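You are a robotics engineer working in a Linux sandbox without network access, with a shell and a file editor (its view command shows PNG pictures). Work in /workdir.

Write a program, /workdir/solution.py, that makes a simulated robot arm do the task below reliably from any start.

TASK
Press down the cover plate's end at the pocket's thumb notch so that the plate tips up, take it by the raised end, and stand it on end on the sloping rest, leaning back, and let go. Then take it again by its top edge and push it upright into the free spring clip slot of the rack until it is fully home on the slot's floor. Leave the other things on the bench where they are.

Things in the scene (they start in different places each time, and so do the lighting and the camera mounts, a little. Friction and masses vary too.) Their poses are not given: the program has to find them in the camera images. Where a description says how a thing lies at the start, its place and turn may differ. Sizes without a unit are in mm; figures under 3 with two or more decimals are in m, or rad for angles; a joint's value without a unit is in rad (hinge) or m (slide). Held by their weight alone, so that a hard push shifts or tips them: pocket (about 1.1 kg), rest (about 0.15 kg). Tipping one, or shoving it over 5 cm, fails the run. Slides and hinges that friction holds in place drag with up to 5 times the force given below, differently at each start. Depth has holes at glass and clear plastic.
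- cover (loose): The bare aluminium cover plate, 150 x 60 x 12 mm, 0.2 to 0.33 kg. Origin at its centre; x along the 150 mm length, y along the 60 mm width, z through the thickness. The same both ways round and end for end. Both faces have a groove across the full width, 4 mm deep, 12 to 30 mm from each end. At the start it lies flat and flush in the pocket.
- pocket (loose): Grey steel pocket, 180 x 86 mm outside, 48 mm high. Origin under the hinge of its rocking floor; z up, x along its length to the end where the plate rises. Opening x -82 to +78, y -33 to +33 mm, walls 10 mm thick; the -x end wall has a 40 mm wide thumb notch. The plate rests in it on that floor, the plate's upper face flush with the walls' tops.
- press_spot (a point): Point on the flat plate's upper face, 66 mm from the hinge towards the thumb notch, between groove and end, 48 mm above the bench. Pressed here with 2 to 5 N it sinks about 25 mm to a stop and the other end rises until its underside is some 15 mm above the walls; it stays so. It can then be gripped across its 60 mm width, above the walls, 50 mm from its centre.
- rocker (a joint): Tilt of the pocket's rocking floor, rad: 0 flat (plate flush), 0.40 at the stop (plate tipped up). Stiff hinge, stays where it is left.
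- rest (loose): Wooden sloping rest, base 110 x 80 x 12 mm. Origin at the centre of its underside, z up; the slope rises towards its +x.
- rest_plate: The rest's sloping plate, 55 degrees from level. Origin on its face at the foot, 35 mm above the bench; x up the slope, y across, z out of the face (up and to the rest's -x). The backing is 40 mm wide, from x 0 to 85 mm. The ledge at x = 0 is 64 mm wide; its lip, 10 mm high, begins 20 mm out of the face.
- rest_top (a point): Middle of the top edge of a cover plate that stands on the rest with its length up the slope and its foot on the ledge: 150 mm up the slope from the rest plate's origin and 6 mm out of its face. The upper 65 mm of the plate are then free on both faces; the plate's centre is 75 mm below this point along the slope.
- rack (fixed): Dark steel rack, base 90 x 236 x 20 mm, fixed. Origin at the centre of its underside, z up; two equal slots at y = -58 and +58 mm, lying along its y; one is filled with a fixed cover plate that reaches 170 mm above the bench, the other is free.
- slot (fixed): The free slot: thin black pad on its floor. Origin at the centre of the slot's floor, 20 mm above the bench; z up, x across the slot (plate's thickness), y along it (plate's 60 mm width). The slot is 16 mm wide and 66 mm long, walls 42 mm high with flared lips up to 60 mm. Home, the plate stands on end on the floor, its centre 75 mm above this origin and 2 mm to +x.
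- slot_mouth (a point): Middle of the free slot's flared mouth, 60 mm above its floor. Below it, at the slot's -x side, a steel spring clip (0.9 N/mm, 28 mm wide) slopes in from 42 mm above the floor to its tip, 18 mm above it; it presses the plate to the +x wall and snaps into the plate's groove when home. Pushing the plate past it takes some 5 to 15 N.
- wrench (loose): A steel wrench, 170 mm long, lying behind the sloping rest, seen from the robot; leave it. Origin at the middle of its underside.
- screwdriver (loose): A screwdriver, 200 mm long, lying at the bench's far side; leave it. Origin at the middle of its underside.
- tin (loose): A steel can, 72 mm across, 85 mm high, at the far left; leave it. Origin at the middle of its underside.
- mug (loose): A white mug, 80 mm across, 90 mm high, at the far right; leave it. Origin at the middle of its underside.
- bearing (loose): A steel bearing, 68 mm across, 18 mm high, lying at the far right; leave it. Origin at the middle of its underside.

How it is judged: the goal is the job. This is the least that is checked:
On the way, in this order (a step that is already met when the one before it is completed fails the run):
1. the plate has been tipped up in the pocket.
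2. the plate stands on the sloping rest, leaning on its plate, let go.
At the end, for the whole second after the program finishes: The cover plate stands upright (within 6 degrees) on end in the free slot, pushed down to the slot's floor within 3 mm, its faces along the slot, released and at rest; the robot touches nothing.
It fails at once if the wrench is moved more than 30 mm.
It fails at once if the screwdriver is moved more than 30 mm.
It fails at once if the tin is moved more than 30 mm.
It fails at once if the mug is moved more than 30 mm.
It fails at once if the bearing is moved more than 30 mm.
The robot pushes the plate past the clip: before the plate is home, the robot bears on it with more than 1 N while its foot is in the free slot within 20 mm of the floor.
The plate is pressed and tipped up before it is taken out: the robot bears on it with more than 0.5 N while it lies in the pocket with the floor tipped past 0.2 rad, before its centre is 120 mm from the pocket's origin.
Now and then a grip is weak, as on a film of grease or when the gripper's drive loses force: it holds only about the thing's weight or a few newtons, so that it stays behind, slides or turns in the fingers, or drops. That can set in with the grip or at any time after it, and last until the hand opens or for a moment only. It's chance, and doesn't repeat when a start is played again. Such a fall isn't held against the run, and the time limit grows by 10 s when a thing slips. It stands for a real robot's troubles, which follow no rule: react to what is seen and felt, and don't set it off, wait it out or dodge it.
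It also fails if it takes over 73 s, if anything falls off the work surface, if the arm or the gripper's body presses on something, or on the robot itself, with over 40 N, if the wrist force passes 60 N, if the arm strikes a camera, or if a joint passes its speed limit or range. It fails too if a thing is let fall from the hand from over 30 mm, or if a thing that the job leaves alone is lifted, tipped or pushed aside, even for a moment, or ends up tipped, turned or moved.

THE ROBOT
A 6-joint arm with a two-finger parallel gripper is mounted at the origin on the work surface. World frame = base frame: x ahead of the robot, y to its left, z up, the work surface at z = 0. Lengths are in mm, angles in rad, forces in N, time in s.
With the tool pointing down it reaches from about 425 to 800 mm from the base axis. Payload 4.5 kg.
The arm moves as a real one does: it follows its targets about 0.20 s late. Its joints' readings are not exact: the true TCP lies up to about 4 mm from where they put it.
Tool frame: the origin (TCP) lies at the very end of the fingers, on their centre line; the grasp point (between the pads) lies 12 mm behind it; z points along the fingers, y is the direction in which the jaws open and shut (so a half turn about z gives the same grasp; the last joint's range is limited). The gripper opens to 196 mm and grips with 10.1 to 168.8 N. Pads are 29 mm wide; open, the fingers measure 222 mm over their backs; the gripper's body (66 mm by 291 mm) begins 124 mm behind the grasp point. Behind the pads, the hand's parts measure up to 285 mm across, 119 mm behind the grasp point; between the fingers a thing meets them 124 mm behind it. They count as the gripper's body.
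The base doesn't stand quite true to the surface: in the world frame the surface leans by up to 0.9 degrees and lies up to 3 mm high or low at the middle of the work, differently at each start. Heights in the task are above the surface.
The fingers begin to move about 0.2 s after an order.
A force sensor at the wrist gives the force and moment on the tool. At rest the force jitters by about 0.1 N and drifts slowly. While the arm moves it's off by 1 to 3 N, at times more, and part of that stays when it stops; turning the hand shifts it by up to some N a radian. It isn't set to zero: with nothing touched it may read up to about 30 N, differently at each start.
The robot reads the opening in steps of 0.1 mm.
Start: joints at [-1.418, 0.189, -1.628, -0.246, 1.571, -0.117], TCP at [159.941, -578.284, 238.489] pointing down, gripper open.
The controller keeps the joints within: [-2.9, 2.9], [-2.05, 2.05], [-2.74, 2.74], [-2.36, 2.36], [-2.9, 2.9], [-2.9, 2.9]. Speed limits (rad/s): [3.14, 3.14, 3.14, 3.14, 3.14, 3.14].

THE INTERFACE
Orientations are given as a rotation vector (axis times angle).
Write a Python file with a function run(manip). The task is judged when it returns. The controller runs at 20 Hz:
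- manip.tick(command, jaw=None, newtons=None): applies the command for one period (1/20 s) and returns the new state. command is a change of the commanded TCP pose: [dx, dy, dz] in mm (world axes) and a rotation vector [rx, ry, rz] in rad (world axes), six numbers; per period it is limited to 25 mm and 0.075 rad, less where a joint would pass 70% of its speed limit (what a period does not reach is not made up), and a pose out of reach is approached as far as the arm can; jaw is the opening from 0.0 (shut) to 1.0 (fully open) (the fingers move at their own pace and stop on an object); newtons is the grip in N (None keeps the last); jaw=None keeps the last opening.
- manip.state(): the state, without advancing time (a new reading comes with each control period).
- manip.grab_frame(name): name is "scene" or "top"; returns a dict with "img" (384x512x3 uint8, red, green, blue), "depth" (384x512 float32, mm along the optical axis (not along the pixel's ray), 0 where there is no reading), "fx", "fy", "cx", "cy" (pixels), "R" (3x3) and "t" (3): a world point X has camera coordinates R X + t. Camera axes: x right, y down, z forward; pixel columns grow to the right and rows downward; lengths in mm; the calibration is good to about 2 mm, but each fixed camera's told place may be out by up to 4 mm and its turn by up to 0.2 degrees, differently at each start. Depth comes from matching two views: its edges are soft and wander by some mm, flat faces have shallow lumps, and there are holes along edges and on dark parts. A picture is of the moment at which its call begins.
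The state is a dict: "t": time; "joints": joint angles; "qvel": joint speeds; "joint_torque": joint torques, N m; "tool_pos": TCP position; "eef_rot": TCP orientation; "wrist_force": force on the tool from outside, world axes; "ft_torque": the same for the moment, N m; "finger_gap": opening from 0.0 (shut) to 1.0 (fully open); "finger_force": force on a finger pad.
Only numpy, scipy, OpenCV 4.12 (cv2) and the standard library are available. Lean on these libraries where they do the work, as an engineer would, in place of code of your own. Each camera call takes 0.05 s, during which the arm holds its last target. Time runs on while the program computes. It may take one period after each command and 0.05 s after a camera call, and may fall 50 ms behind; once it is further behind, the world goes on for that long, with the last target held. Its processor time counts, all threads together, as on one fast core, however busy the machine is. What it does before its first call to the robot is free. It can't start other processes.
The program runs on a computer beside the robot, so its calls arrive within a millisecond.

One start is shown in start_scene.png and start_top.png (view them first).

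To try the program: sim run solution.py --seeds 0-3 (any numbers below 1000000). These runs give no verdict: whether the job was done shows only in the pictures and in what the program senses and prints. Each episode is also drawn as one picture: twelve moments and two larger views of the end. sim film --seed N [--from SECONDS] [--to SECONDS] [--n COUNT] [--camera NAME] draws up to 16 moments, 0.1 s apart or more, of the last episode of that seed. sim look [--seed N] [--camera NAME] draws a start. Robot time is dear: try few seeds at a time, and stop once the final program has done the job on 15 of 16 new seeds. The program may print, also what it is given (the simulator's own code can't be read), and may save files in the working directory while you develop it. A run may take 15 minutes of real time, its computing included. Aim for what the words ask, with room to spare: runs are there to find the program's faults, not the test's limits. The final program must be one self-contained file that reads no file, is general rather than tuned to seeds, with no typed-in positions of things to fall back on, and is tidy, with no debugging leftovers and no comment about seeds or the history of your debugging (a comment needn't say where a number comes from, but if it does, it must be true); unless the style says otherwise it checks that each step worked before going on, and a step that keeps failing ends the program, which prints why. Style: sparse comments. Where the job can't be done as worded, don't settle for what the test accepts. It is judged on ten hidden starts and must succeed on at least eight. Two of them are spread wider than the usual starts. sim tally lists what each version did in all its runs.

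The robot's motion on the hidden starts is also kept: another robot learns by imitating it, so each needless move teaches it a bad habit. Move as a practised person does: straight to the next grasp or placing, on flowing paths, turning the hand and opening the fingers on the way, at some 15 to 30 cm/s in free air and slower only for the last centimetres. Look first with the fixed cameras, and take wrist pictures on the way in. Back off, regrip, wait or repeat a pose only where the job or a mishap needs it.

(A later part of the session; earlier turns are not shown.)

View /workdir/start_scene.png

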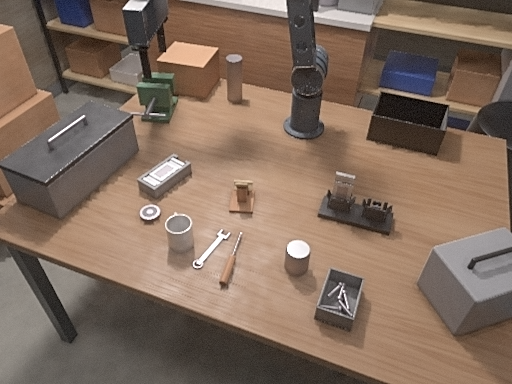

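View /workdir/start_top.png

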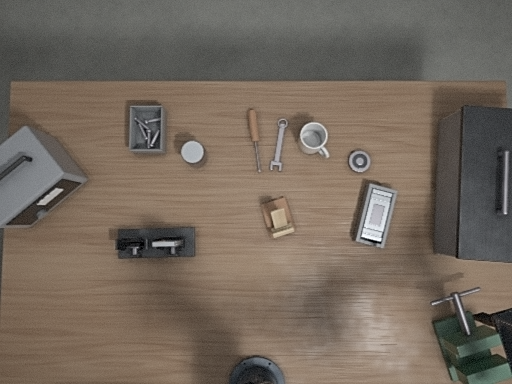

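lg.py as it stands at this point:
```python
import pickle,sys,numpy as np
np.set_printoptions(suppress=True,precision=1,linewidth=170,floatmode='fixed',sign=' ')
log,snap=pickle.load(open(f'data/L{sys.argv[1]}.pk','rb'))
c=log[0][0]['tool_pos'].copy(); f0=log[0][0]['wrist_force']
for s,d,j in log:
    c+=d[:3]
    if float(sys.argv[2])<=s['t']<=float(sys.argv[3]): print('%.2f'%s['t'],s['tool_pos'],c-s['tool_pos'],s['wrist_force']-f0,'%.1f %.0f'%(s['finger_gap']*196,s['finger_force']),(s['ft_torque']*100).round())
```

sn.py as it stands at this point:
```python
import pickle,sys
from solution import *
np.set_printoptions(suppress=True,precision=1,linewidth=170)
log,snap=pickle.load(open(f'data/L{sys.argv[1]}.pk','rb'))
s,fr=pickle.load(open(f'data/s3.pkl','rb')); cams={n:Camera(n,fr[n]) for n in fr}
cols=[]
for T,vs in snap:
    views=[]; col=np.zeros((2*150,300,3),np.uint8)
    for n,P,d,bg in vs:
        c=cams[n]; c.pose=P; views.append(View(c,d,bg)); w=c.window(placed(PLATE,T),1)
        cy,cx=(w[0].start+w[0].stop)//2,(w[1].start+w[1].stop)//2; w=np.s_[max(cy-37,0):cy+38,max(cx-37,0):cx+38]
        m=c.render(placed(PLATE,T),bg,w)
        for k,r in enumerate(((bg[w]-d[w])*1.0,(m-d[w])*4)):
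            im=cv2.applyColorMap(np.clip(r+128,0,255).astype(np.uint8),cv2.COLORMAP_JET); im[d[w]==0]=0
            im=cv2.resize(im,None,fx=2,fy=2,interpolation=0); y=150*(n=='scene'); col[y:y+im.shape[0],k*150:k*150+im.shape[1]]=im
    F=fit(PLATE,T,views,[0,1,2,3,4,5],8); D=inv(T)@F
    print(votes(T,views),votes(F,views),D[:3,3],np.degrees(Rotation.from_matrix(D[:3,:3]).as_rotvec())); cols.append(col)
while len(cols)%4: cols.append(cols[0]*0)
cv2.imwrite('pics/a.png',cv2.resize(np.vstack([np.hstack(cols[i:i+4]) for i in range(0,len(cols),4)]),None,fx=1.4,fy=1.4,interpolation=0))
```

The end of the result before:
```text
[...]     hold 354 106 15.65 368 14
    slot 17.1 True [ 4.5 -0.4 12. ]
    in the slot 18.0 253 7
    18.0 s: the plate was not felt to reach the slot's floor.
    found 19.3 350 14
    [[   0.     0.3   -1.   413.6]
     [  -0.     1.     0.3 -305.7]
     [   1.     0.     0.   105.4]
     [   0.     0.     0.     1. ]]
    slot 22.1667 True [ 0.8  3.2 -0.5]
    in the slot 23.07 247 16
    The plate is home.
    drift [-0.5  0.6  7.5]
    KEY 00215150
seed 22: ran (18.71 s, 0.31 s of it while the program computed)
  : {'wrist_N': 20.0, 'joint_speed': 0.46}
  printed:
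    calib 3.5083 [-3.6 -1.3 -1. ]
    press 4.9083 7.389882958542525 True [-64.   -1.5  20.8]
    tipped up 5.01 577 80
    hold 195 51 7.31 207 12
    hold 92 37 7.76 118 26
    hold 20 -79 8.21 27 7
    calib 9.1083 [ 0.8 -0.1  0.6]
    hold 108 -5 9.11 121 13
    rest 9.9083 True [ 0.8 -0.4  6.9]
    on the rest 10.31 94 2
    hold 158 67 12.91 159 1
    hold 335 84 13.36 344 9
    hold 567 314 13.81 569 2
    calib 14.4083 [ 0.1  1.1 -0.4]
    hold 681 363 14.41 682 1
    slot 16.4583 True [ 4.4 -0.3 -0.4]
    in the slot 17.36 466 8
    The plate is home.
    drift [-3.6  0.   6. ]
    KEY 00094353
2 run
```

```bash
cd /workdir; python3 lg.py 0 7.0 8.0; echo; python3 lg.py 21 15.7 17.5; echo; python3 lg.py 21 21.0 22.5; python3 sn.py 0 | sed 's/np.int64//g'; sim film --seed 0 --from 7 --to 13.5 --n 12; cp pics/$(ls -t pics | head -1) pics/f.png
```

View /workdir/pics/f.png

```text
7.04 [ 629.9  135.9   62.5] [ 2.6 -1.7 -2.6] [-1.6 -0.9  0.6] 86.1 0 [-26.0 -68.0  -3.0]
7.09 [ 630.9  135.2   61.9] [ 1.7 -1.0 -2.0] [-2.1 -0.3  0.7] 86.1 0 [-23.0 -67.0  -3.0]
7.14 [ 631.5  134.8   61.5] [ 1.0 -0.6 -1.7] [-1.9 -0.2  1.2] 86.1 0 [-22.0 -65.0  -4.0]
7.19 [ 631.9  134.6   61.3] [ 0.6 -0.3 -1.4] [-1.8 -0.2  1.1] 81.2 0 [-22.0 -64.0  -4.0]
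7.24 [ 632.2  134.4   61.1] [ 0.4 -0.2 -1.3] [-1.8 -0.1  0.6] 72.3 0 [-21.0 -64.0  -4.0]
7.29 [ 632.4  134.3   61.0] [ 0.2 -0.1 -1.2] [-1.0  0.2  0.7] 62.0 0 [-14.0 -90.0 -11.0]
7.34 [ 632.5  134.2   61.0] [ 0.1 -0.0 -1.2] [-3.3 -0.1  2.9] 58.9 80 [ -8.0 -12.0   8.0]
7.39 [ 632.5  134.2   61.0] [ 0.1 -0.0  0.3] [-4.1  0.2  3.8] 58.9 80 [-0.0  7.0  9.0]
7.44 [ 632.5  134.2   61.0] [ 0.1 -0.0  3.4] [-2.5  0.7  0.7] 58.9 80 [  0.0 -55.0  -3.0]
7.49 [ 632.4  134.1   61.2] [ 0.2  0.0  8.8] [-0.7  0.5 -1.2] 58.9 80 [ -13.0 -112.0  -16.0]
7.54 [ 632.0  134.1   61.9] [  0.6   0.0  16.0] [-1.1  1.2 -2.7] 59.4 36 [ -8.0 -96.0 -13.0]
7.59 [ 631.5  134.0   64.3] [  1.2   0.0  23.7] [-2.3 -0.0 -3.6] 59.5 28 [-25.0 -72.0  -5.0]
7.64 [ 631.4  133.9   68.9] [ 1.4 -0.0 31.3] [-2.8 -0.3 -3.7] 59.5 27 [-27.0 -69.0  -3.0]
7.69 [ 631.6  133.8   75.6] [ 1.5 -0.4 35.7] [-3.5  0.6 -2.7] 59.5 27 [-19.0 -55.0  -3.0]
7.74 [ 631.9  133.8   83.9] [ 2.1 -1.3 36.2] [-3.5  0.8 -2.4] 59.4 27 [-16.0 -51.0  -3.0]
7.79 [ 632.5  133.7   93.2] [ 2.9 -2.5 33.5] [-2.8  1.0 -1.3] 58.2 27 [-12.0 -52.0  -5.0]
7.84 [ 633.5  133.3  102.6] [ 3.9 -4.2 29.3] [-1.6  0.2  1.7] 44.0 0 [-17.0 -60.0  -4.0]
7.89 [ 634.9  132.4  111.4] [ 2.5 -3.3 20.5] [-1.3  0.6  2.8] 21.8 0 [-17.0 -59.0  -4.0]
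7.94 [ 636.1  131.4  118.7] [ 1.3 -2.3 13.2] [-2.3  0.1  3.6] 7.6 0 [-19.0 -58.0  -4.0]
7.99 [ 636.9  130.6  123.9] [ 0.5 -1.5  8.0] [-2.9 -1.1  2.6] 2.6 0 [-18.0 -58.0  -3.0]

15.75 [ 414.1 -309.6  219.8] [ 0.3 -0.6 -5.9] [ 0.3  0.2 -1.9] 59.1 80 [-19.0 -20.0   4.0]
15.80 [ 414.2 -309.9  218.8] [ 0.5 -0.4 -7.9] [-0.4  0.6 -1.4] 59.1 80 [-18.0 -21.0   4.0]
15.85 [ 414.5 -310.2  217.4] [ 0.6 -0.3 -9.4] [-0.0  0.4 -1.0] 59.1 80 [-19.0 -21.0   4.0]
15.90 [ 414.7 -310.3  215.4] [  0.8  -0.3 -10.4] [-0.4  0.5 -2.0] 59.1 80 [-19.0 -22.0   4.0]
15.95 [ 414.9 -310.5  212.9] [ 0.7 -0.3 -9.0] [-0.6  0.2 -2.4] 59.1 80 [-20.0 -23.0   3.0]
16.00 [ 415.0 -310.6  210.4] [ 0.5 -0.2 -9.2] [-0.7  0.1 -2.7] 59.1 80 [-19.0 -23.0   4.0]
16.05 [ 415.1 -310.7  208.0] [ 0.4 -0.1 -9.6] [-0.7 -0.1 -2.5] 59.1 80 [-19.0 -23.0   3.0]
16.10 [ 415.3 -310.8  205.6] [  0.2   0.0 -10.0] [-0.3  0.2 -2.2] 59.1 80 [-20.0 -23.0   5.0]
16.15 [ 415.4 -310.9  203.2] [  0.1   0.1 -10.3] [-0.6  0.5 -2.3] 59.1 80 [-19.0 -23.0   3.0]
16.20 [ 415.4 -310.9  200.6] [ -0.0   0.1 -10.4] [-0.1  0.8 -2.7] 59.1 80 [-20.0 -23.0   3.0]
16.25 [ 415.4 -310.9  197.9] [ -0.1   0.1 -10.5] [-0.2  0.7 -3.0] 59.1 80 [-20.0 -23.0   4.0]
16.30 [ 415.5 -310.9  195.3] [ -0.1   0.2 -10.6] [ 0.2 -0.1 -2.6] 59.1 80 [-19.0 -23.0   5.0]
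16.35 [ 415.4 -310.9  192.5] [ -0.1   0.1 -10.6] [-0.9  1.2 -1.3] 59.1 80 [-5.0 25.0  6.0]
16.40 [ 416.4 -311.6  191.3] [ -1.1   0.9 -12.1] [-1.7 -1.6  2.3] 59.1 80 [-33.0  60.0   8.0]
16.45 [ 415.7 -311.1  187.6] [ -0.4   0.4 -11.2] [-2.8  0.9 -2.2] 59.1 80 [-1.0 49.0  8.0]
16.50 [ 415.2 -310.6  184.1] [ -0.0  -0.1 -10.4] [-2.2  0.5 -2.8] 59.1 80 [-1.0 32.0  8.0]
16.55 [ 415.1 -310.5  181.1] [ 0.0 -0.2 -9.2] [-2.4  0.3 -2.2] 59.1 80 [-4.0 35.0 12.0]
16.60 [ 415.4 -310.8  178.9] [-0.3  0.1 -8.8] [-2.0  0.4  2.0] 59.1 80 [  2.0  47.0  23.0]
16.65 [ 415.6 -311.0  176.9] [-0.5  0.3 -8.5] [-2.8  0.7  3.1] 59.1 80 [-2.0 59.0 25.0]
16.70 [ 415.6 -311.1  174.9] [-0.6  0.4 -8.2] [-2.4  0.0  3.5] 59.1 80 [-2.0 64.0 27.0]
16.75 [ 415.6 -311.1  173.0] [-0.6  0.5 -8.0] [-3.0  0.2  4.6] 59.1 80 [-3.0 65.0 29.0]
16.80 [ 415.6 -311.2  171.1] [-0.6  0.6 -7.9] [-3.2  0.4  5.4] 59.1 80 [-4.0 66.0 32.0]
16.85 [ 415.5 -311.2  169.3] [-0.7  0.6 -7.9] [-3.3  0.5  6.4] 59.1 80 [-5.0 66.0 33.0]
16.90 [ 415.3 -311.1  167.3] [-0.6  0.6 -7.6] [-1.6 -0.6  3.0] 59.1 80 [-15.0  48.0  35.0]
16.95 [ 415.0 -310.9  165.1] [-0.3  0.3 -7.2] [-2.5 -0.1  0.6] 59.1 80 [-24.0  50.0  35.0]
17.00 [ 414.8 -310.7  163.0] [-0.1  0.1 -6.8] [-1.6  0.6  0.7] 59.1 80 [-19.0  36.0  33.0]
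17.05 [ 415.3 -311.1  162.0] [-0.7  0.5 -7.6] [-2.7  4.1 16.7] 59.1 80 [ 157.0   65.0   35.0]
17.10 [ 416.6 -311.6  161.9] [-2.0  1.2 -8.9] [-4.8  7.7 28.3] 59.1 80 [ 291.0  133.0   34.0]
17.15 [ 417.8 -312.0  161.8] [-1.2  0.4  0.1] [-5.8 10.4 37.9] 59.1 80 [ 408.0  176.0   36.0]
17.20 [ 418.3 -312.2  161.8] [-1.7  0.6  0.1] [-7.3 11.0 33.5] 59.1 80 [ 416.0  195.0   35.0]
17.25 [ 418.1 -312.1  161.9] [-1.5  0.5  0.0] [-6.9  8.1 26.6] 59.1 80 [ 313.0  201.0   35.0]
17.30 [ 417.7 -312.0  161.9] [-1.1  0.4 -0.1] [-6.6  7.5 21.0] 59.1 80 [ 272.0  187.0   33.0]
17.35 [ 417.4 -311.9  162.0] [-0.8  0.3 -0.2] [-6.3  6.5 17.3] 59.1 80 [ 237.0  172.0   34.0]
17.40 [ 416.8 -311.8  161.6] [-0.2  0.3  0.2] [-0.7 -0.1 -0.1] 63.9 0 [-21.0 -19.0   4.0]
17.45 [ 416.4 -311.5  161.2] [ 0.3 -0.0  0.7] [-0.8  0.2 -0.5] 72.7 0 [-16.0 -20.0   4.0]
17.50 [ 416.2 -311.5  161.1] [ 0.4 -0.1  2.2] [-0.2  0.4 -0.3] 81.1 0 [-20.0 -22.0   3.0]

21.02 [ 413.9 -310.3  160.6] [-0.0  0.3 -0.9] [-0.7  0.4  1.2] 59.1 80 [-23.0 -21.0   3.0]
21.07 [ 414.0 -310.3  160.5] [-0.3  0.8 -0.8] [-0.7  0.5  1.6] 59.1 80 [-16.0 -14.0   2.0]
21.12 [ 414.0 -310.2  160.4] [-1.0  1.8 -0.6] [-1.0 -0.0  2.0] 59.1 80 [-38.0  -5.0  -4.0]
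21.17 [ 413.9 -309.9  159.9] [-1.7  2.8 -0.1] [-0.2 -1.5  0.4] 59.1 80 [-78.0 -19.0 -13.0]
21.22 [ 413.6 -309.3  159.5] [-1.6  2.7  0.3] [ 0.3 -1.0  0.8] 59.1 80 [-75.0 -20.0 -17.0]
21.27 [ 413.1 -308.6  159.4] [-1.2  2.2  0.4] [-0.2 -1.6 -0.8] 59.1 80 [-82.0 -20.0 -19.0]
21.32 [ 412.6 -307.9  159.3] [-0.7  1.5  0.5] [-0.7 -1.5 -1.9] 59.1 80 [-89.0 -23.0 -20.0]
21.37 [ 412.2 -307.4  159.3] [-0.3  0.9  0.4] [-0.9 -1.7 -2.4] 59.1 80 [-95.0 -24.0 -20.0]
21.42 [ 411.9 -307.0  159.3] [-0.1  0.5 -1.4] [-0.8 -1.6 -3.2] 59.1 80 [-97.0 -24.0 -21.0]
21.47 [ 411.9 -306.8  159.3] [-0.1  0.3 -3.1] [-0.9 -1.1 -1.5] 59.1 80 [-76.0 -18.0 -23.0]
21.52 [ 412.2 -306.8  159.2] [-0.4  0.3 -4.7] [-0.8  0.4  2.1] 59.1 80 [-10.0  -9.0 -26.0]
21.57 [ 412.2 -306.7  158.7] [-0.5  0.2 -5.4] [-1.1  0.2  1.7] 59.1 80 [-10.0   5.0 -28.0]
21.62 [ 412.3 -306.7  158.0] [-0.5  0.2 -5.5] [-1.6  0.8  2.0] 59.1 80 [ -2.0  11.0 -28.0]
21.67 [ 412.3 -306.6  156.9] [-0.5  0.2 -5.2] [-1.6  0.9  1.3] 59.1 80 [ -3.0  10.0 -29.0]
21.72 [ 412.1 -306.6  155.6] [-0.4  0.2 -4.7] [-1.5  1.0  1.4] 59.1 80 [ -6.0   5.0 -26.0]
21.77 [ 411.6 -306.3  154.0] [ 0.0 -0.1 -3.9] [-0.5 -0.0 -5.9] 59.1 80 [-38.0 -17.0 -14.0]
21.82 [ 411.3 -306.0  152.5] [ 0.3 -0.4 -3.2] [-0.3  0.0 -6.2] 59.1 80 [-30.0 -37.0  -9.0]
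21.87 [ 411.4 -306.0  151.5] [ 0.3 -0.3 -3.1] [-0.2  0.7 -4.5] 59.1 80 [-12.0 -37.0 -10.0]
21.92 [ 411.7 -306.2  151.1] [-0.1 -0.1 -3.4] [-0.0  1.4 -0.6] 59.1 80 [ 25.0 -30.0 -13.0]
21.97 [ 411.9 -306.5  150.6] [-0.3  0.2 -3.7] [-0.4  0.6 -0.0] 59.1 80 [  5.0 -10.0 -16.0]
22.02 [ 412.0 -306.6  150.0] [-0.4  0.4 -3.9] [-1.7  1.0  4.6] 59.1 80 [  4.0  12.0 -18.0]
22.07 [ 412.6 -306.9  149.9] [-1.0  0.7 -4.6] [-0.7  3.8 11.2] 59.1 80 [139.0   7.0 -27.0]
22.12 [ 413.2 -307.1  149.8] [-1.7  1.1 -5.3] [-1.4  4.4 16.4] 59.1 80 [194.0  29.0 -34.0]
22.17 [ 413.8 -307.3  149.8] [-2.3  1.5 -6.1] [-2.3  5.3 20.9] 59.1 80 [243.0  44.0 -41.0]
22.22 [ 414.3 -307.4  149.7] [-0.5  0.2  0.0] [-4.1  7.4 25.9] 59.1 80 [310.0  96.0 -55.0]
22.27 [ 414.5 -307.5  149.7] [-0.7  0.2  0.0] [-4.8  6.6 22.2] 59.1 80 [285.0 125.0 -58.0]
22.32 [ 414.4 -307.4  149.8] [-0.6  0.1  0.0] [-4.0  4.1 15.2] 59.1 80 [191.0 106.0 -45.0]
22.37 [ 414.2 -307.3  149.8] [-0.4  0.0 -0.0] [-3.4  2.9  9.7] 59.1 80 [132.0  76.0 -37.0]
22.42 [ 414.0 -307.3  149.8] [-0.2  0.0 -0.1] [-2.3  2.1  6.6] 59.1 80 [ 95.0  57.0 -32.0]
22.47 [ 413.8 -307.3  149.7] [-0.0  0.0  0.0] [-0.2 -0.1 -0.2] 63.9 0 [-20.0 -22.0   5.0]
((779), (47)) ((817), (25)) [4.8 5.1 0.3] [-1.7  1.5 -2.3]
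((965), (50)) ((964), (50)) [ 0.  0. -0.] [-0.1  0.  -0. ]
((58), (0)) ((53), (0)) [-1.9 -7.3 -4.6] [ 0.2 -1.8  3. ]
((181), (9)) ((175), (1)) [ 0.8 -3.7 -0.9] [-0.6 -1.1 -0.3]
((70), (11)) ((67), (1)) [-1.1 -4.1  0.7] [ 0.6 -0.6 -1.2]
((173), (1)) ((172), (5)) [3.1 3.  0.2] [ 2.  -0.6  0.8]
((155), (19)) ((161), (3)) [ 0.7 -0.2  0.3] [-4.7 -0.   3. ]
((70), (43)) ((116), (5)) [-3.2 -2.8  3.7] [-3.3  0.3  0.8]
((181), (1)) ((171), (2)) [ 0.4  2.4 -0.4] [-3.4  0.1  0.8]
((322), (6)) ((327), (4)) [-3.2 -0.5  1.7] [-3.1 -1.3  0.6]
((483), (5)) ((500), (15)) [ 2.5 -1.2  0.6] [ 5.8 -0.5 -1.1]
((612), (5)) ((610), (12)) [ 0.8 -0.9  0.9] [ 0.6 -0.6  2.4]
((378), (46)) ((429), (29)) [-0.5 -3.2 -0.2] [-0.2 -2.2  1.3]
picture: /workdir/pics/part_2_0.png
```

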